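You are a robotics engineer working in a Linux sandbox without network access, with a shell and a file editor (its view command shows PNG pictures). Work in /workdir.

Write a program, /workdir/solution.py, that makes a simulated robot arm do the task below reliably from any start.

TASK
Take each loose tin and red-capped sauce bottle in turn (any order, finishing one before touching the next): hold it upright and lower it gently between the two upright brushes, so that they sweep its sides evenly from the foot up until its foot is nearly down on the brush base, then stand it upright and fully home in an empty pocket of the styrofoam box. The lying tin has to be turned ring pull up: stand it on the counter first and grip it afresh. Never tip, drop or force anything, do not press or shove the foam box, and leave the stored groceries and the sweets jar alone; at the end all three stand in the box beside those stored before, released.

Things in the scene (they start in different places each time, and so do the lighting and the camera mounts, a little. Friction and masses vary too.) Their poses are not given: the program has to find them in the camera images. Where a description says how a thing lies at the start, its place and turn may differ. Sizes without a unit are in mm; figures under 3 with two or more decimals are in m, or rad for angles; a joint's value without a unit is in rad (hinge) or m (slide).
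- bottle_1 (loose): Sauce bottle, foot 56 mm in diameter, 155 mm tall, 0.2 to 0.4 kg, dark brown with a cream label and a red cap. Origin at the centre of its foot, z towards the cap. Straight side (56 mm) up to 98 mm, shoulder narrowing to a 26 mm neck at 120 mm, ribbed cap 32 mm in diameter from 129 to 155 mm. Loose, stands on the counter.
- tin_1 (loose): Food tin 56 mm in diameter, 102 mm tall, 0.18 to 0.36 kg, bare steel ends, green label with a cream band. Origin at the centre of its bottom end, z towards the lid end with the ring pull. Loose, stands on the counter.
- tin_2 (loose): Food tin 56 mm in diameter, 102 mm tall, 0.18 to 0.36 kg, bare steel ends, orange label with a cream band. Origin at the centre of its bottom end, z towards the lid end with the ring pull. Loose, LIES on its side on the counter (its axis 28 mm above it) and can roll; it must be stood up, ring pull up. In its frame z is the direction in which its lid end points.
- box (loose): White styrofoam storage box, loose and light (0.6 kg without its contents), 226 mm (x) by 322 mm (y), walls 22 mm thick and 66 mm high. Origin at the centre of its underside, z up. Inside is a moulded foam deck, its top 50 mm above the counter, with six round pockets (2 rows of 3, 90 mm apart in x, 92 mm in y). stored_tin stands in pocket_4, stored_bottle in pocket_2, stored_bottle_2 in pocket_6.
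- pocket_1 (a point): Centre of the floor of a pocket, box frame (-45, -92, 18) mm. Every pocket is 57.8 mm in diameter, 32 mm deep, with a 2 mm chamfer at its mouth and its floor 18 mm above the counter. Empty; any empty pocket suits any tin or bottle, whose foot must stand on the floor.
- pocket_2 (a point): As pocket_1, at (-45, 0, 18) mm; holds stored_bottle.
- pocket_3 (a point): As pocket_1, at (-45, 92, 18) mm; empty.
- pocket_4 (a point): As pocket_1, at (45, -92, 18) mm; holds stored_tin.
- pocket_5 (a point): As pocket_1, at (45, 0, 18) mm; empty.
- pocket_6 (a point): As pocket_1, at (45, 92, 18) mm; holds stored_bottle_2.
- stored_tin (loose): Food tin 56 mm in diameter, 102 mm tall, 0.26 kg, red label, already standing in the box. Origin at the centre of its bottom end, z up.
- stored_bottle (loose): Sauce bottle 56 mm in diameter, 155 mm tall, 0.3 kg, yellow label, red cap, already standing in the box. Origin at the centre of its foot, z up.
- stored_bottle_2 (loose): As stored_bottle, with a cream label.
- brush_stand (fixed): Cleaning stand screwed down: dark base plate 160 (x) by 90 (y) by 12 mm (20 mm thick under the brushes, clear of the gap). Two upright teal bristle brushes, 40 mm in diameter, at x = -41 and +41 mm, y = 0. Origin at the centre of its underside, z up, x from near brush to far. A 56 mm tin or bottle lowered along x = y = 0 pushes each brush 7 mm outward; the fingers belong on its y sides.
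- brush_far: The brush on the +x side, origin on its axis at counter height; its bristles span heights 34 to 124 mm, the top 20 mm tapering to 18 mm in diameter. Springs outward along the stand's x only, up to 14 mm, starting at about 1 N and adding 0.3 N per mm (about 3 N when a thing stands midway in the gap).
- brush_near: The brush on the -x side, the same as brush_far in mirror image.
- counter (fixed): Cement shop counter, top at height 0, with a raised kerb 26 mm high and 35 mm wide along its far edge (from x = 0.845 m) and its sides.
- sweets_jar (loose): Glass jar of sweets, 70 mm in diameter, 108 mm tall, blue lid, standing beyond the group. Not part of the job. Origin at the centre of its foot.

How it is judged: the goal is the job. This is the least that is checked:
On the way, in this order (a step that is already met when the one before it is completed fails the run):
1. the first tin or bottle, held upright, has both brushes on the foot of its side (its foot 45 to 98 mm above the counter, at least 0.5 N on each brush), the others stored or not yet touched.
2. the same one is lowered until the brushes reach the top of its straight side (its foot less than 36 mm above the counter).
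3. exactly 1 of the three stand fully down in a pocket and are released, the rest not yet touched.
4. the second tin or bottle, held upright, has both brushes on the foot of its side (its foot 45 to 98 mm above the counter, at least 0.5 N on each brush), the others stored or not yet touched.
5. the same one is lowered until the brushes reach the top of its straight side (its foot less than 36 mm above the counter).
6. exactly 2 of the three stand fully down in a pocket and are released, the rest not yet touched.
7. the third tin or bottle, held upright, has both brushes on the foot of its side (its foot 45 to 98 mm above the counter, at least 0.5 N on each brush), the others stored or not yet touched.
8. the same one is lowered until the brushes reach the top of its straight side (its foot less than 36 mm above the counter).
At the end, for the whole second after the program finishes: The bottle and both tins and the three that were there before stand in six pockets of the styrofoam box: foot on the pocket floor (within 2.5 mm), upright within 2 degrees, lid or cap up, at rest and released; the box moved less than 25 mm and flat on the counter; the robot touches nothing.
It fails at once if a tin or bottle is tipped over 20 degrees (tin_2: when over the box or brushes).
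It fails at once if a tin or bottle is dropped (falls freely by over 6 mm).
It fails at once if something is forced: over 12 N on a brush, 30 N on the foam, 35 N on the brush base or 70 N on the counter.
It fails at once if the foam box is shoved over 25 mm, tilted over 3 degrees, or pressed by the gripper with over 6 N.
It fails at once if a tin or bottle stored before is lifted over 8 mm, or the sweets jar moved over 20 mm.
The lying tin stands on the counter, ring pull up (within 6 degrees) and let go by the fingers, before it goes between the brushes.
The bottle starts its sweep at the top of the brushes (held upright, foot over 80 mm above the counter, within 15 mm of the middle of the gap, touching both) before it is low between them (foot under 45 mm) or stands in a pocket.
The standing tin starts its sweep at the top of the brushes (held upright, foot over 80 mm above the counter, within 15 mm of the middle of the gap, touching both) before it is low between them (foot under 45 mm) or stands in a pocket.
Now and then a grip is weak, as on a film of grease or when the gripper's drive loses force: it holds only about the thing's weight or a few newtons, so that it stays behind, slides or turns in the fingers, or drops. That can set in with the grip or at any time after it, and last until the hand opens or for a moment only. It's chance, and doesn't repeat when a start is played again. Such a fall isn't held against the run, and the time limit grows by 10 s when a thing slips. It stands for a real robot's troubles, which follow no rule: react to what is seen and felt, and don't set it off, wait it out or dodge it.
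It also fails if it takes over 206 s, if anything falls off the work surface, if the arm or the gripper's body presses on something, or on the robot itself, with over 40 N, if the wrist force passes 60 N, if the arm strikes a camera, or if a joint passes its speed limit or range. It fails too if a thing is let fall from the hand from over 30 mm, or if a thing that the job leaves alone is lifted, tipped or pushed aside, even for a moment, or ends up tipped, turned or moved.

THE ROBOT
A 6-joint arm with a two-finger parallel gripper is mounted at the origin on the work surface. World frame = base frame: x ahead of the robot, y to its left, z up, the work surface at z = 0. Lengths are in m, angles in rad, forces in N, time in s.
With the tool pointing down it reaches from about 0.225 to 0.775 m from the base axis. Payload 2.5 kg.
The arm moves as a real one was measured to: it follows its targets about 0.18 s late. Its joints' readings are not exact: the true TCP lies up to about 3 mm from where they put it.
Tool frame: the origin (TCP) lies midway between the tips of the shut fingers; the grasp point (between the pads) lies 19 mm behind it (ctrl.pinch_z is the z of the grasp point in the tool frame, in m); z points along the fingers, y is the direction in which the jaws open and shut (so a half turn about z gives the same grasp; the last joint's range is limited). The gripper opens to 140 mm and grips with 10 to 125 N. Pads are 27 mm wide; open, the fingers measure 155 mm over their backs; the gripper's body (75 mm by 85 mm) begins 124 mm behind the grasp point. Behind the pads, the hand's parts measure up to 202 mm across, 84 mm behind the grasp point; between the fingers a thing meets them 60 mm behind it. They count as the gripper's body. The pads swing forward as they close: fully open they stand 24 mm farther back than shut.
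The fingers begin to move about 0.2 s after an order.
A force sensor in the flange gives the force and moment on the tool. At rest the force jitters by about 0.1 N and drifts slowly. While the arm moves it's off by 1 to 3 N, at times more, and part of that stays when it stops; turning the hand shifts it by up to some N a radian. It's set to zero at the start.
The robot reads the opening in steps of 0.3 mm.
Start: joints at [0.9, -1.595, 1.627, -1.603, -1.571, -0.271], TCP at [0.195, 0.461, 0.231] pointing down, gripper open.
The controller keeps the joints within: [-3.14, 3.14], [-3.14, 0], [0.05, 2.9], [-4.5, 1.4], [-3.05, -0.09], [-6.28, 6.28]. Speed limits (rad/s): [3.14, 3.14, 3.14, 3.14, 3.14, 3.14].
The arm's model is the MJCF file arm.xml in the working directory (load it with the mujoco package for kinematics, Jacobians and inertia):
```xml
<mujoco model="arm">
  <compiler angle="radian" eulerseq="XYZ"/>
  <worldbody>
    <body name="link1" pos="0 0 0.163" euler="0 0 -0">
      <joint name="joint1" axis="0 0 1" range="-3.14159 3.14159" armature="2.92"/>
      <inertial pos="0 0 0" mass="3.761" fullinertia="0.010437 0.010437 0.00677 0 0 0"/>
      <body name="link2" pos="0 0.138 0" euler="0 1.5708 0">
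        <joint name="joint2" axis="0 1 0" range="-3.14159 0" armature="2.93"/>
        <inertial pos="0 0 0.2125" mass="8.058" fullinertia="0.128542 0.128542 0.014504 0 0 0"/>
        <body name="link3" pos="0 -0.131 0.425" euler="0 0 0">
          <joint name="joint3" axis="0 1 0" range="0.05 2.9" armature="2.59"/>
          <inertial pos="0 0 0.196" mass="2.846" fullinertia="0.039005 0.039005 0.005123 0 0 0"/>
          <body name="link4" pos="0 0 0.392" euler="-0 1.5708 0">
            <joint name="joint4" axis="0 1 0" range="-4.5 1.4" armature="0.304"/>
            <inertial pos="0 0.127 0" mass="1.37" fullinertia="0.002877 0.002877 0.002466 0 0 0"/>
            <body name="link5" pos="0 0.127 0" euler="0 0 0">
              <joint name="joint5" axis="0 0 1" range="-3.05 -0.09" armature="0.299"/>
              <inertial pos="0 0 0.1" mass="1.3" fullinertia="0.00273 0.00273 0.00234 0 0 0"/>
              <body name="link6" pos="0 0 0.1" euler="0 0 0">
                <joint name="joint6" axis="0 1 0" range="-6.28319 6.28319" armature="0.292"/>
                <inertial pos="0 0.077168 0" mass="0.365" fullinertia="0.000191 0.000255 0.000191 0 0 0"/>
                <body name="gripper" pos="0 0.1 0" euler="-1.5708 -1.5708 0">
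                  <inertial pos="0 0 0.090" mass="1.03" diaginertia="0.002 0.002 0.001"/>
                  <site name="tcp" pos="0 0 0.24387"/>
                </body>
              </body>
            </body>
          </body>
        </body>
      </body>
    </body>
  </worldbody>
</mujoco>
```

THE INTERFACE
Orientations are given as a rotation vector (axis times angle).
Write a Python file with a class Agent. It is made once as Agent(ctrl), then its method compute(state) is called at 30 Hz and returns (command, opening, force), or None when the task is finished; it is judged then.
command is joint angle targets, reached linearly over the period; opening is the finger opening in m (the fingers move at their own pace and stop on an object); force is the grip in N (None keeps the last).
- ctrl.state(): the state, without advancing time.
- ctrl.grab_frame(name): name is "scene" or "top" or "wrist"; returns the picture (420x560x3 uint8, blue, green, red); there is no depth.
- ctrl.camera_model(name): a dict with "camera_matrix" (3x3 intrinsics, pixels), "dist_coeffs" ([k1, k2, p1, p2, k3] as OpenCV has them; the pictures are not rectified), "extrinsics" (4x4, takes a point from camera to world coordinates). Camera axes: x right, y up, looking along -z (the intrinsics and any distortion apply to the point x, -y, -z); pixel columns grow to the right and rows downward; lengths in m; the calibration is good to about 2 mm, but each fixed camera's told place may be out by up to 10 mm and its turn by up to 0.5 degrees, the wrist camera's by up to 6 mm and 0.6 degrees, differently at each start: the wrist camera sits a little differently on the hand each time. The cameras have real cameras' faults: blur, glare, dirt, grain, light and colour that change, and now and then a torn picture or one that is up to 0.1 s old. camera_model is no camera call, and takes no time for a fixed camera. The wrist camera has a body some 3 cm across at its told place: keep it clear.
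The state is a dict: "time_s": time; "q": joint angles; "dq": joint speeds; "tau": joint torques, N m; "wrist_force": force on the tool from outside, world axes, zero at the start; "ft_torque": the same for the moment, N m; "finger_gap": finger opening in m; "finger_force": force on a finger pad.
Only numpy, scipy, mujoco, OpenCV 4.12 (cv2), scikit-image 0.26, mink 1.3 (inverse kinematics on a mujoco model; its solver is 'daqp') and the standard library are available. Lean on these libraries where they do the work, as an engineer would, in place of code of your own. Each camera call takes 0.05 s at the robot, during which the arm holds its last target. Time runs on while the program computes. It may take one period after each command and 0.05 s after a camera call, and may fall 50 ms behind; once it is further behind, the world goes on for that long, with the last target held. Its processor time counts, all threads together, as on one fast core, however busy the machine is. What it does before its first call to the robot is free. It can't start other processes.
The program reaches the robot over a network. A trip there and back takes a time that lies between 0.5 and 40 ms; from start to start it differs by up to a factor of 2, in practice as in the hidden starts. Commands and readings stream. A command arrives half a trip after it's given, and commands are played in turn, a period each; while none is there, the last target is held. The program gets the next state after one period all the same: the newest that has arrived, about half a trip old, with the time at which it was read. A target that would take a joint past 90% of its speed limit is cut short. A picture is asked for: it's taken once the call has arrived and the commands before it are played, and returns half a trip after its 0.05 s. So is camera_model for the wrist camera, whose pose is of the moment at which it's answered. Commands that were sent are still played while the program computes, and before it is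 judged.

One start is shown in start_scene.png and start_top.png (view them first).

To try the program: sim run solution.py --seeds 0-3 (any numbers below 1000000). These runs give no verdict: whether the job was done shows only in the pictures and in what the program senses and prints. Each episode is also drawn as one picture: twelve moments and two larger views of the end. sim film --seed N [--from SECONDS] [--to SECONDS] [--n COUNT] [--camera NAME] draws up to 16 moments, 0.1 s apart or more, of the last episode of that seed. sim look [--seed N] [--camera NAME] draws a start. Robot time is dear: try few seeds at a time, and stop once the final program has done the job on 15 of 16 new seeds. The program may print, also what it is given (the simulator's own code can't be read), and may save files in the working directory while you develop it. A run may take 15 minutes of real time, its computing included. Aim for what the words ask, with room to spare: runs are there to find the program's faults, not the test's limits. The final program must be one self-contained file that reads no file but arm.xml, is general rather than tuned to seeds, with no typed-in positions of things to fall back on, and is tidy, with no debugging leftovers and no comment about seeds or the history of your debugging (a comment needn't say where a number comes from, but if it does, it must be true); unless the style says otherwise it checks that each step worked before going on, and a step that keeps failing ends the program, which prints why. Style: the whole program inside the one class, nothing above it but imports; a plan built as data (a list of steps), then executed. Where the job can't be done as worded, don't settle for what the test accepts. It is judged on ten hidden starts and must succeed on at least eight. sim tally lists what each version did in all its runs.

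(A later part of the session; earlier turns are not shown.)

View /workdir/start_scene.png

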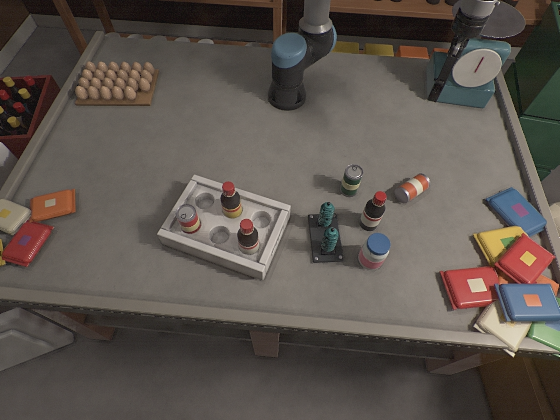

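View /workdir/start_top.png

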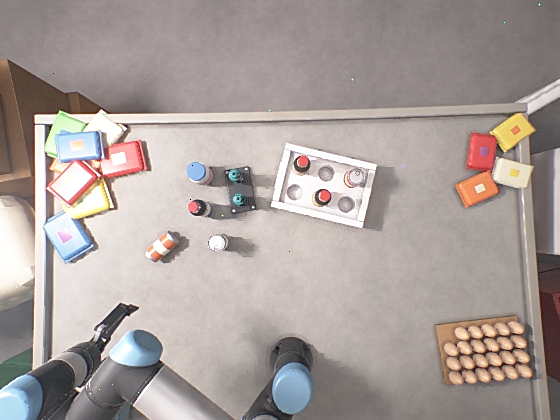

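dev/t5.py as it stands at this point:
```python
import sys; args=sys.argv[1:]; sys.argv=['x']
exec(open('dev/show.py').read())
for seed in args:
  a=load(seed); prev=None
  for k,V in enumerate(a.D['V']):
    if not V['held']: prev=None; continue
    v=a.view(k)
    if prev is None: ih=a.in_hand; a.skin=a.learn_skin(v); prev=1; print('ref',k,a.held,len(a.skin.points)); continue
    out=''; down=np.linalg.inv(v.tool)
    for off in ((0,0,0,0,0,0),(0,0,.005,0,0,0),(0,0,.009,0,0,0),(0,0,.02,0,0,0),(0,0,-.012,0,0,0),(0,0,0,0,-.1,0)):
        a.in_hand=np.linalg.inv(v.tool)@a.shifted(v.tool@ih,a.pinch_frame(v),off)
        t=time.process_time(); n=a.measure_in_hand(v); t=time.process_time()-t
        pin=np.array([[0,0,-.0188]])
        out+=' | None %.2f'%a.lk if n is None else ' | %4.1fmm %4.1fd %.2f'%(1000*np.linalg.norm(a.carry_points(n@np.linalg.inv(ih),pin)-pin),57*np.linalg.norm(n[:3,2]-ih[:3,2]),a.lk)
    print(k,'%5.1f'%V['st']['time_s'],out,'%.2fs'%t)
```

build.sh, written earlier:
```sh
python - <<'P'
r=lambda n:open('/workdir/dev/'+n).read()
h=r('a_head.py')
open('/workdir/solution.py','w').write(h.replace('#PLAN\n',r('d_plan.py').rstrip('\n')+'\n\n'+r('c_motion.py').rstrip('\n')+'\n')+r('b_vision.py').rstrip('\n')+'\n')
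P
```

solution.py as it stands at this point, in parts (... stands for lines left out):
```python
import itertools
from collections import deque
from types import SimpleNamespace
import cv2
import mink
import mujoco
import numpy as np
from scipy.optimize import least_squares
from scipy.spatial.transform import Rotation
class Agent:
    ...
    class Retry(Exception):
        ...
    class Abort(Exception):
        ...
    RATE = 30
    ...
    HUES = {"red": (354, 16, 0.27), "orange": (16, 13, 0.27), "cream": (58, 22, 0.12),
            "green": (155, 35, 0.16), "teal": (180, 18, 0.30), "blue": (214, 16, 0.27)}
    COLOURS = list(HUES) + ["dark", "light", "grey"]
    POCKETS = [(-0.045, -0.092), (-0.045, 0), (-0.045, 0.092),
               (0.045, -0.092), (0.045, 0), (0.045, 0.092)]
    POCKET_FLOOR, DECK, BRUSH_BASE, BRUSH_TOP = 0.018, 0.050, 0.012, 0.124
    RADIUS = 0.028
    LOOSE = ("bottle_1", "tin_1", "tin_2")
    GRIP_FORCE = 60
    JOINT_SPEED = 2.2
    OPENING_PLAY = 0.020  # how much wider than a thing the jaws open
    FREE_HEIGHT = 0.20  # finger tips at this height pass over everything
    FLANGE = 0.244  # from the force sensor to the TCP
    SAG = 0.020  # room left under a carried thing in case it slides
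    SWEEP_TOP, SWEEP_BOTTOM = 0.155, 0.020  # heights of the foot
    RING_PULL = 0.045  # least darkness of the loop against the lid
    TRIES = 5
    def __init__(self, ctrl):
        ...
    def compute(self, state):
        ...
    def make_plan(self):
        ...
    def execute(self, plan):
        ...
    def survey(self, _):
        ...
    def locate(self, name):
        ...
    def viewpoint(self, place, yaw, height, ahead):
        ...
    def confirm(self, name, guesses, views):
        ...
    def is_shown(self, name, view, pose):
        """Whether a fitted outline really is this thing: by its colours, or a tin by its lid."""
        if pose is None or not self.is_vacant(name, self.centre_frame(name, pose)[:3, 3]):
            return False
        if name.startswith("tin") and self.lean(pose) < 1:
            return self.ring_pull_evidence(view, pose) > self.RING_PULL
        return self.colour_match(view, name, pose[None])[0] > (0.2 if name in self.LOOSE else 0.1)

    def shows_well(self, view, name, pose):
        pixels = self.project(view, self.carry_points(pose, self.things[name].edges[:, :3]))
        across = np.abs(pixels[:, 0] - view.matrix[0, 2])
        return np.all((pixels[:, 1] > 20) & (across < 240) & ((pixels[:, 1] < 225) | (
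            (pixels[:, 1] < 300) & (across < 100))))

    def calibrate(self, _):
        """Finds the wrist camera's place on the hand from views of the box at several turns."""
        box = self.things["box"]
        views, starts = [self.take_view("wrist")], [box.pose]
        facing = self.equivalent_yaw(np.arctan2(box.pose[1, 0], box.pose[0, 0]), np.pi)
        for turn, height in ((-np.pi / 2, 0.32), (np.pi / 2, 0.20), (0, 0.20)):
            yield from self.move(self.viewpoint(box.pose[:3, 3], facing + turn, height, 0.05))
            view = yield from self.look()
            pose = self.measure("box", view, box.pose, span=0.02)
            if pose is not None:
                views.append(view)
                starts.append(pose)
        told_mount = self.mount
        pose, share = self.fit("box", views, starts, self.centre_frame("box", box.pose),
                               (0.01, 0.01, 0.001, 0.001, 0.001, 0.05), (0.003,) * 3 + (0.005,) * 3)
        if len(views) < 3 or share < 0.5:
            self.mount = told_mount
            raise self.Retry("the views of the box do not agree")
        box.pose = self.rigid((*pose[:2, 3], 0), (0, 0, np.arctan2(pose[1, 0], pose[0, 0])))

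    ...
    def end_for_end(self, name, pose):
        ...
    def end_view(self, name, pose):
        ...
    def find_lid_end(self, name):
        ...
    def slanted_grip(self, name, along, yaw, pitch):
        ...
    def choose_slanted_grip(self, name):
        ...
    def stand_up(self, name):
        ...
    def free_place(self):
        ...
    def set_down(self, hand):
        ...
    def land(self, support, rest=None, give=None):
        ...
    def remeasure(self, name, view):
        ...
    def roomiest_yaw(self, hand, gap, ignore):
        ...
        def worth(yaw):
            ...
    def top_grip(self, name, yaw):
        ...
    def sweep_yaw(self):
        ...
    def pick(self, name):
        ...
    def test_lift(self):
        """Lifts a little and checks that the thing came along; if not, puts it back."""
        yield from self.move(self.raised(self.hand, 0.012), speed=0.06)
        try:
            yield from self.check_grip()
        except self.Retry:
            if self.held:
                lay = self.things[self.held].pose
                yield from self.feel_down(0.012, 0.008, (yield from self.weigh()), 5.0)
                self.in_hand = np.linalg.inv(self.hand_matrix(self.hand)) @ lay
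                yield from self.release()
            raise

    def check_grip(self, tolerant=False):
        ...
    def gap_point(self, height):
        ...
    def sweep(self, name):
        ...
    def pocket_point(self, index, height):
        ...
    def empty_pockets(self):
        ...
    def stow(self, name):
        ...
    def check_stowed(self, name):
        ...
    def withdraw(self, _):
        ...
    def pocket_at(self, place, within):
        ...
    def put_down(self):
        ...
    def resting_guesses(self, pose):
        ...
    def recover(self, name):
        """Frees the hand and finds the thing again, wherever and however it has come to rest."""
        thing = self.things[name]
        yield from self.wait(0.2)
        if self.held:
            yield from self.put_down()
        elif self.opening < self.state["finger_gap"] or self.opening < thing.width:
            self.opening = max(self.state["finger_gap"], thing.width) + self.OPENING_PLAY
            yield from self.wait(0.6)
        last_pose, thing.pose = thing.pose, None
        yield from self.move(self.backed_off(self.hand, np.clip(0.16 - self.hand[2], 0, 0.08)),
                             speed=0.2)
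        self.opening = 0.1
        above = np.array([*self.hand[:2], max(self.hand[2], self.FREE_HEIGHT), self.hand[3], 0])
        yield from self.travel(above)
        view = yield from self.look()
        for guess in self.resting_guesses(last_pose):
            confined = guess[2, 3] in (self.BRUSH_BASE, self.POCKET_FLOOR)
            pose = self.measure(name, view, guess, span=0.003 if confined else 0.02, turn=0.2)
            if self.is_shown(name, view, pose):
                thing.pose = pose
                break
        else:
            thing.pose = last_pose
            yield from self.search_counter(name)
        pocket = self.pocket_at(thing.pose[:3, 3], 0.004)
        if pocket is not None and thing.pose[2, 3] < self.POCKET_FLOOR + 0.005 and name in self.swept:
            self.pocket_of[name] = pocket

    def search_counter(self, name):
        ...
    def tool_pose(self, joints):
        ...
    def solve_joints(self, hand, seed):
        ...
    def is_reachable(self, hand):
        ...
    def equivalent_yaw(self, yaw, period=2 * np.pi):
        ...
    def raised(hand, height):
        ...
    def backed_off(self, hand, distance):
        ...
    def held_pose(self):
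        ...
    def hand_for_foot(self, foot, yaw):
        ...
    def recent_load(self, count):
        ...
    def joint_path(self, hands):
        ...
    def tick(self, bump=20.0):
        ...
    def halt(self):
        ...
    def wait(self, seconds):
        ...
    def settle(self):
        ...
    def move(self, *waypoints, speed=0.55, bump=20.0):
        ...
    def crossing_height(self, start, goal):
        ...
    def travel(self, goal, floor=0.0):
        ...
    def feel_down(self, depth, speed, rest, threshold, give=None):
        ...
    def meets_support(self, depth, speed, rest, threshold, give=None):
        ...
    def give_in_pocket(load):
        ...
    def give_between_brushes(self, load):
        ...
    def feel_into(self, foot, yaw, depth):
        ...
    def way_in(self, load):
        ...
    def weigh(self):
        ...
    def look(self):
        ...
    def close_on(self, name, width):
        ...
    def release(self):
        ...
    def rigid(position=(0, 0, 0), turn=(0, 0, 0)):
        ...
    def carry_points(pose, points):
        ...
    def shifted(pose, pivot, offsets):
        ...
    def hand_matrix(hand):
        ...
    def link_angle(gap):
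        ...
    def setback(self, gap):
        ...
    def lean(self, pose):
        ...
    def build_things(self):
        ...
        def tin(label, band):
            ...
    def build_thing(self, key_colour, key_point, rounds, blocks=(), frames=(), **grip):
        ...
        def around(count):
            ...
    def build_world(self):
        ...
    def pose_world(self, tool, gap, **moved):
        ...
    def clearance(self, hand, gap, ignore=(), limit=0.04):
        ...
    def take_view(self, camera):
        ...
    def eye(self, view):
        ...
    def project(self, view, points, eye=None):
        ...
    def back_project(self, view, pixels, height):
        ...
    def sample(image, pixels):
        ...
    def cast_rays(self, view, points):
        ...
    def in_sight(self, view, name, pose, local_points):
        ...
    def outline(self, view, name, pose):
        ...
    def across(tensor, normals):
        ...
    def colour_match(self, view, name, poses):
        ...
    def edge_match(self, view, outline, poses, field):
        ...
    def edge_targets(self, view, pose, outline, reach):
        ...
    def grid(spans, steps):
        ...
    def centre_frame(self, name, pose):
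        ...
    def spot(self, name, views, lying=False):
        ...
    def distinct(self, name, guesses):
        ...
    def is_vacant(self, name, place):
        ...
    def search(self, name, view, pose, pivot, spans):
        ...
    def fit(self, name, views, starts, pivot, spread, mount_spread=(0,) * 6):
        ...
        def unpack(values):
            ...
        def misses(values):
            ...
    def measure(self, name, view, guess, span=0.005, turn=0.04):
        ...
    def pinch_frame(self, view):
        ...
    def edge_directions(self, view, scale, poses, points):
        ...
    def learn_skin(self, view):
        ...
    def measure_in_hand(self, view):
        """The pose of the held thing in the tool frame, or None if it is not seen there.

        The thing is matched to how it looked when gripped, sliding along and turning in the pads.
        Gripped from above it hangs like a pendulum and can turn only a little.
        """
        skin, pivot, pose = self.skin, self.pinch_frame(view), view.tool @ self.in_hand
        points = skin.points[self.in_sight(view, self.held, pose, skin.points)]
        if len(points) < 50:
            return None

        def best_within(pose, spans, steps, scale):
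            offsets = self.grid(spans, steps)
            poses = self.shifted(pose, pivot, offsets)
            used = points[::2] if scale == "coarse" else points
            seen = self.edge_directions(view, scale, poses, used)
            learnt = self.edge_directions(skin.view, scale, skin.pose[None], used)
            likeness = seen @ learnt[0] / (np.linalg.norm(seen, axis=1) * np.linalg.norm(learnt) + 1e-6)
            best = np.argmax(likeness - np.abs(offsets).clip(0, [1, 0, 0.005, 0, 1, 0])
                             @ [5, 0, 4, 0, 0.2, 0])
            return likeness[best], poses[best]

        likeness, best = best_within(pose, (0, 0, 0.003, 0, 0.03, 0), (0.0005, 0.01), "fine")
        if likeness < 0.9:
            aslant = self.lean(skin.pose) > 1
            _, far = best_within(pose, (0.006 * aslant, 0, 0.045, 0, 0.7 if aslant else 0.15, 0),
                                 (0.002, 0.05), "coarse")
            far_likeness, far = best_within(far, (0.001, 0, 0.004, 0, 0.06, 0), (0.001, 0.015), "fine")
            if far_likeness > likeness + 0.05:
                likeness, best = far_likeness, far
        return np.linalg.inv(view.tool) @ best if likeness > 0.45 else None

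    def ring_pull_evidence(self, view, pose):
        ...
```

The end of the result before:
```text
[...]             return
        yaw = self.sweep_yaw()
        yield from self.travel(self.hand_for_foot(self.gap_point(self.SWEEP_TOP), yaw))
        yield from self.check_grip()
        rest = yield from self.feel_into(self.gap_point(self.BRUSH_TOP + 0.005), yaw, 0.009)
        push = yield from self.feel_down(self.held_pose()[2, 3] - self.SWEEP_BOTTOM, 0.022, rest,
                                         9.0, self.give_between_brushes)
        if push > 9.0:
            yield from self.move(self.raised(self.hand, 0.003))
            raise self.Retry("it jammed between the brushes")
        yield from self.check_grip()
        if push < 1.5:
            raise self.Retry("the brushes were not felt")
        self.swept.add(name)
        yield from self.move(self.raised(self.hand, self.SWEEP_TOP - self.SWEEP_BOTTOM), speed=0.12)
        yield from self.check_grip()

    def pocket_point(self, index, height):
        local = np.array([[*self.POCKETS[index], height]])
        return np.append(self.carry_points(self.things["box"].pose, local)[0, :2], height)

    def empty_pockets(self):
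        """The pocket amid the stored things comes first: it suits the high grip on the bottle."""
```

```bash
cd /workdir; python - <<'E'
p='dev/d_plan.py'; s=open(p).read()
s=s.replace('''        views, starts = [self.take_view("wrist")], [box.pose]
''','''        views, starts = [], []
''').replace('''        for turn, height in ((-np.pi / 2, 0.32), (np.pi / 2, 0.20), (0, 0.20)):
            yield from self.move(self.viewpoint(box.pose[:3, 3], facing + turn, height, 0.05))
''','''        for turn, height in ((0, 0.26), (-np.pi / 2, 0.32), (np.pi / 2, 0.20), (0, 0.20)):
            yield from self.move(self.viewpoint(box.pose[:3, 3], facing + turn, height, 0.06))
''').replace('''        told_mount = self.mount
''','''        if len(views) < 3:
            raise self.Retry("the box is not seen well enough")
        told_mount = self.mount
''').replace("if len(views) < 3 or share < 0.5:","if share < 0.5:")
s=s.replace("        last_pose, thing.pose = thing.pose, None\n","        guesses = self.resting_guesses(thing.pose)\n        thing.pose = guesses[0]\n").replace("for guess in self.resting_guesses(last_pose):","for guess in guesses:").replace("            thing.pose = last_pose\n","")
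s=s.replace('''    def shows_well(self, view, name, pose):
''','''    def shows_well(self, view, name, pose):
        """Whether a thing lies wholly in the part of a wrist picture that the open hand leaves free."""
''')
s=s.replace("lay = self.things","former = self.things").replace("@ lay\n","@ former\n")
open(p,'w').write(s)
p='dev/b_vision.py'; s=open(p).read()
s=s.replace('''        likeness, best = best_within(pose, (0, 0, 0.003, 0, 0.03, 0), (0.0005, 0.01), "fine")
''','''        best = pose
        for _ in range(3):
            last = best
            likeness, best = best_within(last, (0, 0, 0.003, 0, 0.03, 0), (0.0005, 0.01), "fine")
            if abs(best[2, 3] - last[2, 3]) < 0.002:
                break
''')
open(p,'w').write(s)
E
sh dev/build.sh; python dev/t5.py 18 7 | awk '{print}' | cut -c1-100 | head -60; sed -n '460,$p' solution.py; awk 'length>100{print FNR": "length}' solution.py | wc -l
```

```text
ref 12 bottle_1 444
13  28.1  |  0.0mm  0.0d 0.98 |  0.0mm  0.0d 0.98 |  0.1mm  0.0d 0.98 |  0.0mm  0.0d 0.98 |  3.0mm  
14  30.1  |  0.5mm  0.0d 0.94 |  0.0mm  0.6d 0.94 |  0.1mm  0.6d 0.94 |  1.0mm  0.0d 0.94 |  3.0mm  
15  37.7  |  0.5mm  0.0d 0.89 |  0.5mm  0.0d 0.88 |  0.0mm  0.0d 0.87 |  0.0mm  0.0d 0.86 |  3.0mm  
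16  40.1  |  0.5mm  0.0d 0.94 |  0.0mm  0.6d 0.94 |  0.1mm  0.6d 0.94 |  1.0mm  0.0d 0.94 |  3.0mm  
17  43.4  |  0.0mm  0.6d 0.85 |  0.0mm  0.6d 0.85 |  0.1mm  0.6d 0.85 |  1.0mm  0.0d 0.85 |  3.0mm  
18  46.7  |  0.5mm  0.0d 0.86 |  0.5mm  0.0d 0.87 |  0.5mm  0.0d 0.86 |  1.0mm  0.0d 0.87 |  3.0mm  
ref 21 tin_1 562
22  57.2  |  0.0mm  0.0d 0.99 |  0.1mm  0.0d 0.99 |  0.5mm  0.0d 0.99 |  0.0mm  0.0d 0.99 |  3.0mm  
23  59.4  |  0.0mm  0.0d 0.94 |  0.5mm  0.6d 0.94 |  1.0mm  0.6d 0.94 |  0.0mm  0.0d 0.94 |  0.0mm  
24  67.0  |  0.0mm  0.0d 0.94 |  0.1mm  0.0d 0.94 |  0.5mm  0.0d 0.94 |  0.0mm  0.0d 0.91 |  0.0mm  
25  69.3  |  0.0mm  0.0d 0.94 |  0.5mm  0.6d 0.94 |  1.0mm  0.6d 0.94 |  0.0mm  0.0d 0.94 |  0.0mm  
26  71.9  |  0.5mm  0.0d 0.82 |  0.5mm  0.6d 0.81 |  0.5mm  0.6d 0.82 |  0.0mm  0.0d 0.81 |  3.0mm  
27  75.1  |  0.5mm  0.0d 0.85 |  0.5mm  0.6d 0.84 |  0.5mm  0.6d 0.84 |  0.0mm  0.0d 0.84 |  3.0mm  
ref 32 tin_2 581
33  89.7  |  0.0mm  0.0d 0.99 |  2.0mm  1.1d 0.94 |  0.0mm  0.0d 0.99 |  0.0mm  0.0d 0.99 |  0.0mm  
34  93.3  |  0.0mm  0.6d 0.66 |  0.1mm  0.6d 0.67 |  0.4mm  0.3d 0.66 |  0.0mm  0.9d 0.71 |  0.0mm  
ref 36 tin_2 562
37 103.2  |  0.0mm  0.0d 0.99 |  0.1mm  0.0d 0.99 |  0.5mm  0.0d 0.99 |  0.0mm  0.0d 0.99 |  3.0mm  
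38 105.7  |  0.0mm  0.0d 0.92 |  0.5mm  0.6d 0.92 |  0.5mm  0.0d 0.92 |  0.0mm  0.0d 0.92 |  0.0mm  
39 113.3  |  0.0mm  0.0d 0.89 |  0.1mm  0.0d 0.89 |  0.5mm  0.0d 0.89 |  0.0mm  0.0d 0.87 |  0.0mm  
40 115.6  |  0.0mm  0.0d 0.92 |  0.5mm  0.6d 0.92 |  0.5mm  0.0d 0.92 |  0.0mm  0.0d 0.92 |  0.0mm  
41 119.2  |  0.5mm  0.0d 0.82 |  0.5mm  0.0d 0.82 |  0.1mm  0.0d 0.82 |  0.0mm  0.0d 0.82 |  3.0mm  
42 124.4  |  0.5mm  0.0d 0.81 |  0.5mm  0.6d 0.80 |  0.5mm  0.6d 0.80 |  0.0mm  0.0d 0.80 |  3.0mm  
ref 12 bottle_1 442
13  24.4  |  0.0mm  0.0d 0.98 |  0.0mm  0.0d 0.98 |  0.1mm  0.0d 0.98 |  0.0mm  0.0d 0.98 |  3.0mm  
14  26.5  |  0.0mm  0.0d 0.93 |  0.5mm  0.0d 0.93 |  0.5mm  0.0d 0.93 |  0.0mm  0.0d 0.93 |  3.0mm  
15  34.0  |  0.5mm  0.0d 0.87 |  0.5mm  0.0d 0.87 |  0.5mm  0.0d 0.87 |  0.0mm  0.0d 0.86 |  0.0mm  
16  36.4  |  0.0mm  0.0d 0.93 |  0.5mm  0.0d 0.93 |  0.5mm  0.0d 0.93 |  0.0mm  0.0d 0.93 |  3.0mm  
17  39.3  |  0.0mm  0.0d 0.90 |  0.5mm  0.0d 0.90 |  0.1mm  0.6d 0.90 |  0.0mm  0.0d 0.90 |  3.0mm  
18  42.5  |  0.0mm  0.0d 0.89 |  0.5mm  0.0d 0.89 |  0.5mm  0.0d 0.89 |  0.0mm  0.0d 0.90 |  3.0mm  
ref 21 tin_1 560
22  51.9  |  0.0mm  0.0d 0.99 |  0.1mm  0.0d 0.99 |  0.5mm  0.0d 0.99 |  0.0mm  0.0d 0.99 |  0.0mm  
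23  54.2  |  0.0mm  0.0d 0.93 |  0.5mm  0.0d 0.93 |  0.5mm  0.0d 0.93 |  0.0mm  0.0d 0.93 |  0.0mm  
24  61.8  |  0.0mm  0.0d 0.91 |  0.1mm  0.0d 0.91 |  0.5mm  0.0d 0.91 |  0.0mm  0.0d 0.89 |  0.0mm  
25  64.1  |  0.0mm  0.0d 0.93 |  0.5mm  0.0d 0.92 |  0.5mm  0.0d 0.93 |  0.0mm  0.0d 0.93 |  0.0mm  
26  66.3  |  0.0mm  0.6d 0.80 |  1.0mm  1.1d 0.80 |  1.5mm  1.1d 0.80 |  3.1mm  1.1d 0.79 |  1.1mm  
27  69.5  |  0.0mm  0.6d 0.83 |  1.0mm  1.1d 0.83 |  1.5mm  1.1d 0.83 |  1.0mm  0.9d 0.83 |  0.0mm  
ref 31 tin_2 581
32  83.9  |  0.0mm  0.0d 0.99 |  2.0mm  1.1d 0.94 |  0.0mm  0.0d 0.99 |  0.0mm  0.0d 0.99 |  0.0mm  
33  87.6  |  0.0mm  0.0d 0.74 |  0.1mm  0.6d 0.74 |  2.2mm  0.0d 0.75 |  0.0mm  0.9d 0.78 |  0.0mm  
ref 35 tin_2 560
36  97.2  |  0.0mm  0.0d 0.99 |  0.0mm  0.0d 0.99 |  0.5mm  0.0d 0.99 |  0.0mm  0.0d 0.99 |  3.0mm  
37  99.7  |  0.0mm  0.0d 0.93 |  0.1mm  0.0d 0.93 |  0.5mm  0.0d 0.93 |  0.0mm  0.0d 0.93 |  0.0mm  
38 107.2  |  1.0mm  0.6d 0.93 |  1.0mm  0.6d 0.93 |  0.2mm  0.0d 0.93 |  1.0mm  0.9d 0.91 |  3.0mm  
39 109.6  |  0.0mm  0.0d 0.93 |  0.1mm  0.0d 0.93 |  0.5mm  0.0d 0.93 |  0.0mm  0.0d 0.93 |  0.0mm  
40 112.7  |  0.0mm  0.0d 0.86 |  1.0mm  1.1d 0.85 |  1.0mm  0.6d 0.86 |  0.0mm  0.0d 0.86 |  0.0mm  
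41 117.7  |  0.0mm  0.0d 0.85 |  0.5mm  0.6d 0.85 |  1.0mm  0.6d 0.85 |  0.0mm  0.0d 0.85 |  0.0mm  
        return np.append(self.carry_points(self.things["box"].pose, local)[0, :2], height)

    def empty_pockets(self):
        """The pocket amid the stored things comes first: it suits the high grip on the bottle."""
        return [index for index in (4, 2, 0) if index not in self.pocket_of.values()]

    def stow(self, name):
        """Lines the held thing up over a pocket, feels it in and down to the floor, lets go."""
        box, pocket = self.things["box"], self.empty_pockets()[0]
        seated = self.hand_for_foot(self.pocket_point(pocket, self.POCKET_FLOOR), self.hand[3])
        yaw = self.roomiest_yaw(seated, self.held_gap + self.OPENING_PLAY, [name])
        yield from self.travel(self.hand_for_foot(self.pocket_point(pocket, self.DECK + 0.03), yaw))
        view = yield from self.check_grip(tolerant=True)
        pose = self.measure("box", view, box.pose, span=0.01)
        if pose is not None and np.linalg.norm((pose - box.pose) @ [*self.POCKETS[pocket], 0, 1]) > 0.004:
            box.pose = pose  # it has moved; otherwise the pose from several views is the better one
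        rest = yield from self.feel_into(self.pocket_point(pocket, self.DECK + 0.005), yaw, 0.012)
        yield from self.check_grip(tolerant=True)
        if self.held_pose()[2, 3] > self.DECK - 0.004:
            raise self.Retry("it stayed on the rim of the pocket")
        yield from self.land(self.POCKET_FLOOR, rest, self.give_in_pocket)
        self.pocket_of[name] = pocket

    def check_stowed(self, name):
        """Draws the hand up and checks that the thing stands on the pocket floor."""
        thing = self.things[name]
        thing.pose = self.rigid(self.pocket_point(self.pocket_of[name], self.POCKET_FLOOR))
        yield from self.travel(self.raised(self.top_grip(name, self.hand[3]), thing.depth + 0.035))
        view = yield from self.look()
        pose, share = self.fit(name, [view], [thing.pose], self.centre_frame(name, thing.pose),
                               (0.001, 0.001, 0.003, 0, 0, 0))
        if share < 0.4 or np.any(np.abs(pose - thing.pose)[:3, 3] > (0.004, 0.004, 0.01)):
            del self.pocket_of[name]
            raise self.Retry("it does not stand home in the pocket")

    def withdraw(self, _):
        yield from self.move(self.raised(self.hand, 0.06))
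        yield from self.settle()

    # ------------------------------------------------------------------ recovery

    def pocket_at(self, place, within):
        return next((index for index in self.empty_pockets() if np.linalg.norm(
            self.pocket_point(index, place[2]) - place) < within), None)

    def put_down(self):
        """Stands the held thing on the nearest support: brush base, pocket floor or counter."""
        yield from self.check_grip(tolerant=True)
        foot = self.held_pose()[:3, 3]
        pocket = self.pocket_at(foot, 0.006)
        if np.linalg.norm(foot - self.gap_point(foot[2])) < 0.02:
            rest = None
            if foot[2] > self.BRUSH_TOP:
                rest = yield from self.feel_into(self.gap_point(self.BRUSH_TOP + 0.005),
                                                 self.sweep_yaw(), 0.009)
            yield from self.land(self.BRUSH_BASE, rest)
        elif pocket is not None and foot[2] < self.DECK - 0.005:
            yield from self.land(self.POCKET_FLOOR, give=self.give_in_pocket)
        else:
            yield from self.set_down(self.free_place())

    def resting_guesses(self, pose):
        """Where a thing let go at this pose may have come to rest without tipping over."""
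        foot = pose[:3, 3]
        if self.lean(pose) > 1:
            heading = self.rigid(turn=(0, 0, np.arctan2(pose[1, 2], pose[0, 2])))
            return [self.rigid((*foot[:2], self.RADIUS)) @ heading @ self.rigid(turn=(0, np.pi / 2, 0))]
        if np.linalg.norm(foot - self.gap_point(foot[2])) < 0.02:
            return [self.rigid(self.gap_point(self.BRUSH_BASE))]
        in_box = self.carry_points(np.linalg.inv(self.things["box"].pose), foot[None])[0, :2]
        if np.any(np.abs(in_box) > (0.113, 0.161)):
            return [self.rigid((*foot[:2], 0))]
        pocket = self.pocket_at(foot, 0.03)
        seated = [] if pocket is None else [self.rigid(self.pocket_point(pocket, self.POCKET_FLOOR))]
        return seated + [self.rigid((*foot[:2], self.DECK))]

    def recover(self, name):
        """Frees the hand and finds the thing again, wherever and however it has come to rest."""
        thing = self.things[name]
        yield from self.wait(0.2)
        if self.held:
            yield from self.put_down()
        elif self.opening < self.state["finger_gap"] or self.opening < thing.width:
            self.opening = max(self.state["finger_gap"], thing.width) + self.OPENING_PLAY
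            yield from self.wait(0.6)
        guesses = self.resting_guesses(thing.pose)
        thing.pose = guesses[0]
        yield from self.move(self.backed_off(self.hand, np.clip(0.16 - self.hand[2], 0, 0.08)),
                             speed=0.2)
        self.opening = 0.1
        above = np.array([*self.hand[:2], max(self.hand[2], self.FREE_HEIGHT), self.hand[3], 0])
        yield from self.travel(above)
        view = yield from self.look()
        for guess in guesses:
            confined = guess[2, 3] in (self.BRUSH_BASE, self.POCKET_FLOOR)
            pose = self.measure(name, view, guess, span=0.003 if confined else 0.02, turn=0.2)
            if self.is_shown(name, view, pose):
                thing.pose = pose
                break
        else:
            yield from self.search_counter(name)
        pocket = self.pocket_at(thing.pose[:3, 3], 0.004)
        if pocket is not None and thing.pose[2, 3] < self.POCKET_FLOOR + 0.005 and name in self.swept:
            self.pocket_of[name] = pocket

    def search_counter(self, name):
        """Takes the arm out of the way and looks for a lost thing, standing or lying."""
        yield from self.travel(self.home, floor=0.28)
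        yield from self.settle()
        views = [self.take_view(camera) for camera in ("top", "scene")]
        guesses = sorted(self.spot(name, views) + self.spot(name, views, lying=True),
                         key=lambda guess: -guess[0])
        if not (yield from self.confirm(name, guesses, [])):
            raise self.Retry("it was not found again")

    # ------------------------------------------------------------------ motion

    def tool_pose(self, joints):
        self.arm.update(np.array(joints))
        return self.arm.get_transform_frame_to_world("tcp", "site").as_matrix()

    def solve_joints(self, hand, seed):
        """Joint angles for a hand pose, or None if it cannot be reached."""
        self.arm.update(np.array(seed))
        self.tcp_task.set_target(mink.SE3.from_matrix(self.hand_matrix(hand)))
        for _ in range(25):
            step = mink.solve_ik(self.arm, [self.tcp_task], 1.0, "daqp", damping=1e-6)
            self.arm.integrate_inplace(step / max(1, 2 * np.abs(step).max()), 1.0)
            if np.abs(step).max() < 2e-3:
                break
        return self.arm.q if np.abs(self.tcp_task.compute_error(self.arm)).max() < 1e-4 else None

    def is_reachable(self, hand):
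        """Whether the arm holds this pose well within range, clear of itself and of the back corners."""
        bearing = np.arctan2(hand[1], hand[0]) - 0.25
        joints = self.solve_joints(hand, [bearing, -1.5, 1.7, -1.77, -1.57, bearing - hand[3]])
        if joints is None or not (0.35 < joints[2] < 2.65 and -2.5 < joints[4] < -0.65):
            return False
        elbow, *wrist = (self.arm.data.body(f"link{index}").xpos for index in (3, 4, 5, 6))
        forearm = (elbow - wrist[0]) / np.linalg.norm(elbow - wrist[0])
        in_back_corner = any(x < 0.1 and abs(y) > 0.46 for x, y, _ in wrist)
        return (self.hand_matrix(hand)[:3, 2] @ forearm < 0.35 and wrist[0][2] > 0.2
                and np.hypot(*hand[:2]) > 0.24 and not in_back_corner)

    def equivalent_yaw(self, yaw, period=2 * np.pi):
        """The yaw, give or take whole periods, that is nearest the hand's and within range."""
        options = yaw + period * np.arange(-4, 5)
        return min(options[np.abs(options) < 4.2], key=lambda option: abs(option - self.hand[3]))

    @staticmethod
    def raised(hand, height):
        return hand + [0, 0, height, 0, 0]

    def backed_off(self, hand, distance):
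        return hand - [*distance * self.hand_matrix(hand)[:3, 2], 0, 0]

    def held_pose(self):
        return self.hand_matrix(self.hand) @ self.in_hand

    def hand_for_foot(self, foot, yaw):
        """The hand pose that holds the held thing upright with its foot at a point."""
        axis = self.in_hand[:3, 2]
        hand = np.array([0, 0, 0, yaw, -np.arctan2(axis[0], -axis[2])])
        hand[:3] = foot - (self.hand_matrix(hand) @ self.in_hand)[:3, 3]
        return hand

    def recent_load(self, count):
        """The wrist force and moment, averaged over the last readings."""
        return np.mean(list(self.loads)[-count:], axis=0)

    def joint_path(self, hands):
        path = [self.joints]
        for hand in hands:
            path.append(self.solve_joints(hand, path[-1]))
            if path[-1] is None:
                raise self.Retry("a pose is out of the arm's reach")
        return path[1:]

    def tick(self, bump=20.0):
        """One control period. Watches the grip, and backs away if the wrist force jumps."""
        yield
        if self.held_gap and self.state["finger_gap"] < self.held_gap - 0.008:
            self.things[self.held].pose = self.held_pose()
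            self.held = self.held_gap = None
            raise self.Retry("it slipped out of the fingers")
        jump = (self.recent_load(2) - self.loads[0])[:3]
        if np.linalg.norm(jump) > bump:
            self.halt()
            yield from self.move(self.hand + [*0.005 * jump / np.linalg.norm(jump), 0, 0], bump=np.inf)
            for _ in range(self.loads.maxlen * 2):
                yield
            raise self.Retry("the hand met something unexpected")

    def halt(self):
        """Makes the pose that the lagging arm has reached its target."""
        tool = self.tool_pose(self.state["q"])
        yaw = self.equivalent_yaw(np.arctan2(tool[0, 1], -tool[1, 1]))
        self.hand = np.array([*tool[:3, 3], yaw, np.arctan2(-tool[2, 0], -tool[2, 2])])
        self.joints = np.array(self.state["q"])
        self.loads.extend([self.loads[-1]] * self.loads.maxlen)

    def wait(self, seconds):
        for _ in range(round(seconds * self.RATE)):
            yield from self.tick()

    def settle(self):
        for _ in range(self.RATE):
            yield from self.tick()
            if np.abs(self.state["q"] - self.joints).max() < 5e-4:
                break

    def move(self, *waypoints, speed=0.55, bump=20.0):
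< truncated lines 261-665 >
...arrels:
            away = np.hypot(eye[0] - x, eye[1] - y)
            if away > 1.5 * r and z1 - z0 > 0.02:
                heights = np.arange(z0 + 0.004, z1 - 0.002, 0.005 * max(1, 0.1 / away))
                for side in (-1, 1):
                    angle = np.arctan2(eye[1] - y, eye[0] - x) + side * np.arccos(r / away)
                    edges.append([[x + r * np.cos(angle), y + r * np.sin(angle), z, 0, 0, 1]
                                  for z in heights])
        edges = np.vstack(edges)
        edges = edges[self.in_sight(view, name, pose, edges[:, :3])]
        along = (self.project(view, self.carry_points(pose, edges[:, :3] + 0.001 * edges[:, 3:]))
                 - self.project(view, self.carry_points(pose, edges[:, :3])))
        normals = along[:, ::-1] * [1, -1] / (np.linalg.norm(along, axis=1, keepdims=True) + 1e-9)
        return edges[:, :3], normals

    @staticmethod
    def across(tensor, normals):
        """The part of a sampled structure tensor that lies along the normals."""
        nx, ny = normals[..., 0], normals[..., 1]
        return tensor[..., 0] * nx * nx + 2 * tensor[..., 1] * nx * ny + tensor[..., 2] * ny * ny

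    def colour_match(self, view, name, poses):
        """For each pose, how well the thing's colours agree with the picture (0 to 1)."""
        spots = self.things[name].spots
        points = self.carry_points(poses, spots[:, :3])
        sight = self.eye(view)[:3, 3] - points
        facing = (np.einsum("pij,pij->pi", spots[:, 3:6] @ np.swapaxes(poses[:, :3, :3], 1, 2), sight)
                  / np.linalg.norm(sight, axis=2)).clip(0)
        pixels = self.project(view, points)
        logs, total = 0, 0
        for colour in np.unique(spots[:, 6]).astype(int):
            chosen = spots[:, 6] == colour
            seen = self.sample(view.colours[colour], pixels[:, chosen])
            share = (seen * facing[:, chosen]).sum(1) / (facing[:, chosen].sum(1) + 0.3)
            weight = 2 if colour < len(self.HUES) else 1
            logs, total = logs + weight * np.log(share + 0.03), total + weight
        return np.exp(logs / total)

    def edge_match(self, view, outline, poses, field):
        """For each pose, the share of the outline that lies on edges of the picture."""
        points, normals = outline
        if not len(points):
            return np.zeros(len(poses))
        pixels = self.project(view, self.carry_points(poses, points))
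        return self.across(self.sample(field, pixels), normals).mean(axis=1)

    def edge_targets(self, view, pose, outline, reach):
        """The nearest strong edge across each outline point: pixel, distance, strength."""
        points, normals = outline
        pixels = self.project(view, self.carry_points(pose, points))
        steps = np.arange(-reach - 1, reach + 1.01, 0.5)
        probes = pixels[:, None] + steps[:, None] * normals[:, None]
        profile = np.sqrt(self.across(self.sample(view.tensor, probes), normals[:, None]).clip(0))
        peaks = (profile[:, 2:-2] >= profile[:, 1:-3]) & (profile[:, 2:-2] > profile[:, 3:-1])
        ranked = peaks * profile[:, 2:-2] * np.exp(-(steps[2:-2] / reach) ** 2)
        rows, best = np.arange(len(points)), ranked.argmax(axis=1) + 2
        before, top, after = (profile[rows, best + shift] for shift in (-2, 0, 2))
        nudge = (0.5 * (after - before) / (2 * top - before - after).clip(1e-6)).clip(-0.5, 0.5)
        strengths = (ranked.max(axis=1) > 0) * np.clip((top - 0.01) / 0.04, 0, 1)
        distances = steps[best] + nudge
        return pixels + distances[:, None] * normals, distances, strengths

    # ------------------------------------------------------------------ pose estimation

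    @staticmethod
    def grid(spans, steps):
        """All offsets within the six spans, at the given steps of length and angle."""
        axes = [np.arange(-round(span / step), round(span / step) + 1) * step
                for span, step in zip(spans, np.repeat(steps, 3))]
        return np.stack(np.meshgrid(*axes, indexing="ij"), axis=-1).reshape(-1, 6)

    def centre_frame(self, name, pose):
        """World axes at the middle of a thing."""
        middle = getattr(self.things[name], "height", 0) / 2
        return self.rigid(pose[:3, 3] + middle * pose[:3, 2])

    def spot(self, name, views, lying=False):
        """Rough poses of a thing from its colours, as (match, pose), the likeliest first."""
        thing = self.things[name]
        turnable = lying or len(thing.blocks) > 0
        rest = self.rigid((0, 0, self.RADIUS), (0, np.pi / 2, 0)) if lying else np.eye(4)
        key = self.carry_points(rest, thing.key_point[None])[0]
        trials = self.shifted(rest, self.rigid(key), self.grid(
            (0.024, 0.024, 0, 0, 0, np.pi * turnable), (0.024 if turnable else 0.008, np.pi / 15)))
        guesses = []
        for view in views:
            blobs = cv2.GaussianBlur(view.colours[thing.key_colour], (0, 0), 3)
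            rows, columns = np.nonzero((blobs == cv2.dilate(blobs, np.ones((15, 15)))) & (blobs > 0.03))
            order = np.argsort(-blobs[rows, columns])
            places = self.back_project(view, np.column_stack([columns, rows])[order], key[2])
            for place in [place for place in places if self.is_vacant(name, place)][:8]:
                poses = self.rigid(place - key) @ trials
                matches = self.colour_match(view, name, poses)
                guesses.append((matches.max(), poses[matches.argmax()]))
        found = []
        for _, guess in self.distinct(name, guesses)[:4]:
            pivot = self.centre_frame(name, guess)
            poses, matches = zip(*(self.search(name, view, guess, pivot,
                                               (0.02, 0.02, 0, 0, 0, 0.18 * turnable))
                                   for view in views))
            found.append((np.mean(matches), poses[np.argmax(matches)]))
        found = self.distinct(name, found)
        return [(match, pose) for match, pose in found if match > max(0.45, 0.6 * found[0][0])]

    def distinct(self, name, guesses):
        """The guesses at vacant places, the best first, without near repeats."""
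        kept = []
        for match, pose in sorted(guesses, key=lambda guess: -guess[0]):
            centre = self.centre_frame(name, pose)[:3, 3]
            if self.is_vacant(name, centre) and all(
                    np.linalg.norm(centre - self.centre_frame(name, other)[:3, 3]) > 0.03
                    for _, other in kept):
                kept.append((match, pose))
        return kept

    def is_vacant(self, name, place):
        """Whether a place is within reach and not taken by another known thing."""
        if place[0] < 0.15 or not 0.22 < np.hypot(*place[:2]) < 0.83:
            return False
        for other, thing in self.things.items():
            if other != name and thing.pose is not None:
                local = self.carry_points(np.linalg.inv(thing.pose), place[None])[0]
                if np.any(np.linalg.norm(thing.barrels[:, :2] - local[:2], axis=1) < 0.035) \
                        and 0 < local[2] < thing.barrels[:, 3].max():
                    return False
        return True

    def search(self, name, view, pose, pivot, spans):
        """The best-matching pose within the spans of a guess; coarse to fine if it may turn."""
        passes = [((0.005, 0.06), view.coarse), ((0.0015, 0.02), view.fine)]
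        for steps, field in passes if spans[5] else passes[1:]:
            poses = self.shifted(pose, pivot, self.grid(spans, steps))
            colour = self.colour_match(view, name, poses)
            order = np.argsort(-colour)[:400]
            edges = self.edge_match(view, self.outline(view, name, poses[order[0]]),
                                    poses[order], field)
            matches = edges + colour[order]
            pose = poses[order[matches.argmax()]]
            spans = np.minimum(spans, 0.65 * np.repeat(steps, 3))
        return pose, matches.max()

    def fit(self, name, views, starts, pivot, spread, mount_spread=(0,) * 6):
        """Fits a thing's outline to the views, and the camera mount too if that has a spread.

        starts holds a first pose for each view. Returns the pose and the share of the
        outline that lies on an edge.
        """
        spreads = np.concatenate([spread, mount_spread])
        free = spreads > 0
        first_pose, first_mount, scaled = starts[0], self.mount, np.zeros(free.sum())

        def unpack(values):
            offsets = np.zeros(12)
            offsets[free] = values * spreads[free]
            return (self.shifted(first_pose, pivot, offsets[:6]),
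                    first_mount @ self.rigid(offsets[6:9], offsets[9:]))

        def misses(values):
            pose, mount = unpack(values)
            return np.concatenate([
                np.sum((self.project(view, self.carry_points(pose, points), view.tool @ mount)
                        - targets) * normals, axis=1) for view, points, normals, targets in pairs])

        outlines = [self.outline(view, name, start) for view, start in zip(views, starts)]
        if min(len(points) for points, _ in outlines) < 20:
            return first_pose, 0.0
        for reach in (4, 3, 2, 2, 2):
            pairs, strengths, weights = [], [], []
            for view, start, outline in zip(views, starts, outlines):
                targets, distances, strength = self.edge_targets(view, start, outline, reach)
                pairs.append((view, *outline, targets))
                strengths.append(strength)
                weights.append(strength / np.hypot(1, distances / (0.4 * reach)))
            weights = np.concatenate(weights)
            scaled = least_squares(lambda values: np.append(misses(values) * weights, values),
                                   scaled, method="lm", ftol=0.01).x
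            pose, self.mount = unpack(scaled)
            starts = [pose] * len(views)
        return pose, np.mean((np.abs(misses(scaled)) < 1.5) & (np.concatenate(strengths) > 0.25))

    def measure(self, name, view, guess, span=0.005, turn=0.04):
        """The pose of a resting thing near a guess, or None if the picture does not show it."""
        turn = turn if len(self.things[name].blocks) or self.lean(guess) > 1 else 0
        pose, _ = self.search(name, view, guess, self.centre_frame(name, guess),
                              (span, span, 0, 0, 0, turn))
        pose, share = self.fit(name, [view], [pose], self.centre_frame(name, pose),
                               (span, span, 0, 0, 0, turn))
        return pose if share > 0.45 else None

    def pinch_frame(self, view):
        """A frame at the grasp point with z up and y along the jaw axis."""
        return self.rigid((view.tool @ [0, 0, self.ctrl.pinch_z, 1])[:3],
                          (0, 0, np.arctan2(view.tool[0, 1], -view.tool[1, 1])))

    def edge_directions(self, view, scale, poses, points):
        """Edge direction and strength at points of a thing: a pattern that survives relighting."""
        pixels = self.project(view, self.carry_points(poses, points))
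        tensor = self.sample(getattr(view, scale), pixels)
        return np.hstack([tensor[..., 0] - tensor[..., 2], 2 * tensor[..., 1]])

    def learn_skin(self, view):
        """Points on the held thing's visible surface and outline, in its own frame."""
        pose = view.tool @ self.in_hand
        outline, _ = self.outline(view, self.held, pose)
        pixels = np.mgrid[160:400:3, 60:400:3].reshape(2, -1).T
        hit, met = self.cast_rays(view, self.back_project(view, pixels, 0.0))
        surface = self.carry_points(np.linalg.inv(pose), met[np.isin(hit, self.geoms[self.held])])
        strength = self.sample(view.fine, self.project(view, self.carry_points(pose[None], surface)))
        edgy = np.argsort(-strength[0, :, 0] - strength[0, :, 2])[:350]
        return SimpleNamespace(view=view, pose=pose, points=np.vstack([outline, surface[edgy]]))

    def measure_in_hand(self, view):
        """The pose of the held thing in the tool frame, or None if it is not seen there.

        The thing is matched to how it looked when gripped, sliding along and turning in the pads.
        Gripped from above it hangs like a pendulum and can turn only a little.
        """
        skin, pivot, pose = self.skin, self.pinch_frame(view), view.tool @ self.in_hand
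        points = skin.points[self.in_sight(view, self.held, pose, skin.points)]
        if len(points) < 50:
            return None

        def best_within(pose, spans, steps, scale):
            offsets = self.grid(spans, steps)
            poses = self.shifted(pose, pivot, offsets)
            used = points[::2] if scale == "coarse" else points
            seen = self.edge_directions(view, scale, poses, used)
            learnt = self.edge_directions(skin.view, scale, skin.pose[None], used)
            likeness = seen @ learnt[0] / (np.linalg.norm(seen, axis=1) * np.linalg.norm(learnt) + 1e-6)
            best = np.argmax(likeness - np.abs(offsets).clip(0, [1, 0, 0.005, 0, 1, 0])
                             @ [5, 0, 4, 0, 0.2, 0])
            return likeness[best], poses[best]

        best = pose
        for _ in range(3):
            last = best
            likeness, best = best_within(last, (0, 0, 0.003, 0, 0.03, 0), (0.0005, 0.01), "fine")
            if abs(best[2, 3] - last[2, 3]) < 0.002:
                break
        if likeness < 0.9:
            aslant = self.lean(skin.pose) > 1
            _, far = best_within(pose, (0.006 * aslant, 0, 0.045, 0, 0.7 if aslant else 0.15, 0),
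                                 (0.002, 0.05), "coarse")
            far_likeness, far = best_within(far, (0.001, 0, 0.004, 0, 0.06, 0), (0.001, 0.015), "fine")
            if far_likeness > likeness + 0.05:
                likeness, best = far_likeness, far
        return np.linalg.inv(view.tool) @ best if likeness > 0.45 else None

    def ring_pull_evidence(self, view, pose):
        """How clearly a small dark loop shows on the lid end of a tin at this pose."""
        across = np.arange(-0.024, 0.0241, 0.0005)
        face = np.stack([*np.meshgrid(across, across), np.full((len(across),) * 2, 0.102)], axis=-1)
        grey = self.sample(view.picture, self.project(view, self.carry_points(pose, face))).mean(2)
        closed = cv2.morphologyEx(grey, cv2.MORPH_CLOSE,
                                  cv2.getStructuringElement(cv2.MORPH_ELLIPSE, (15, 15)))
        lines = cv2.dilate(1 - grey / (closed + 0.05), np.ones((3, 3)))
        lines -= np.median(lines)
        angles = np.linspace(0, 2 * np.pi, 36, endpoint=False)
        circle = np.column_stack([np.cos(angles), np.sin(angles)])
        centres = np.vstack([circle * radius for radius in (0.006, 0.008, 0.010, 0.012, 0.014)])
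        loops = self.sample(lines, (centres[:, None] + 0.0065 * circle + 0.024) / 0.0005)
        return np.percentile(loops, 30, axis=1).max()
17
```

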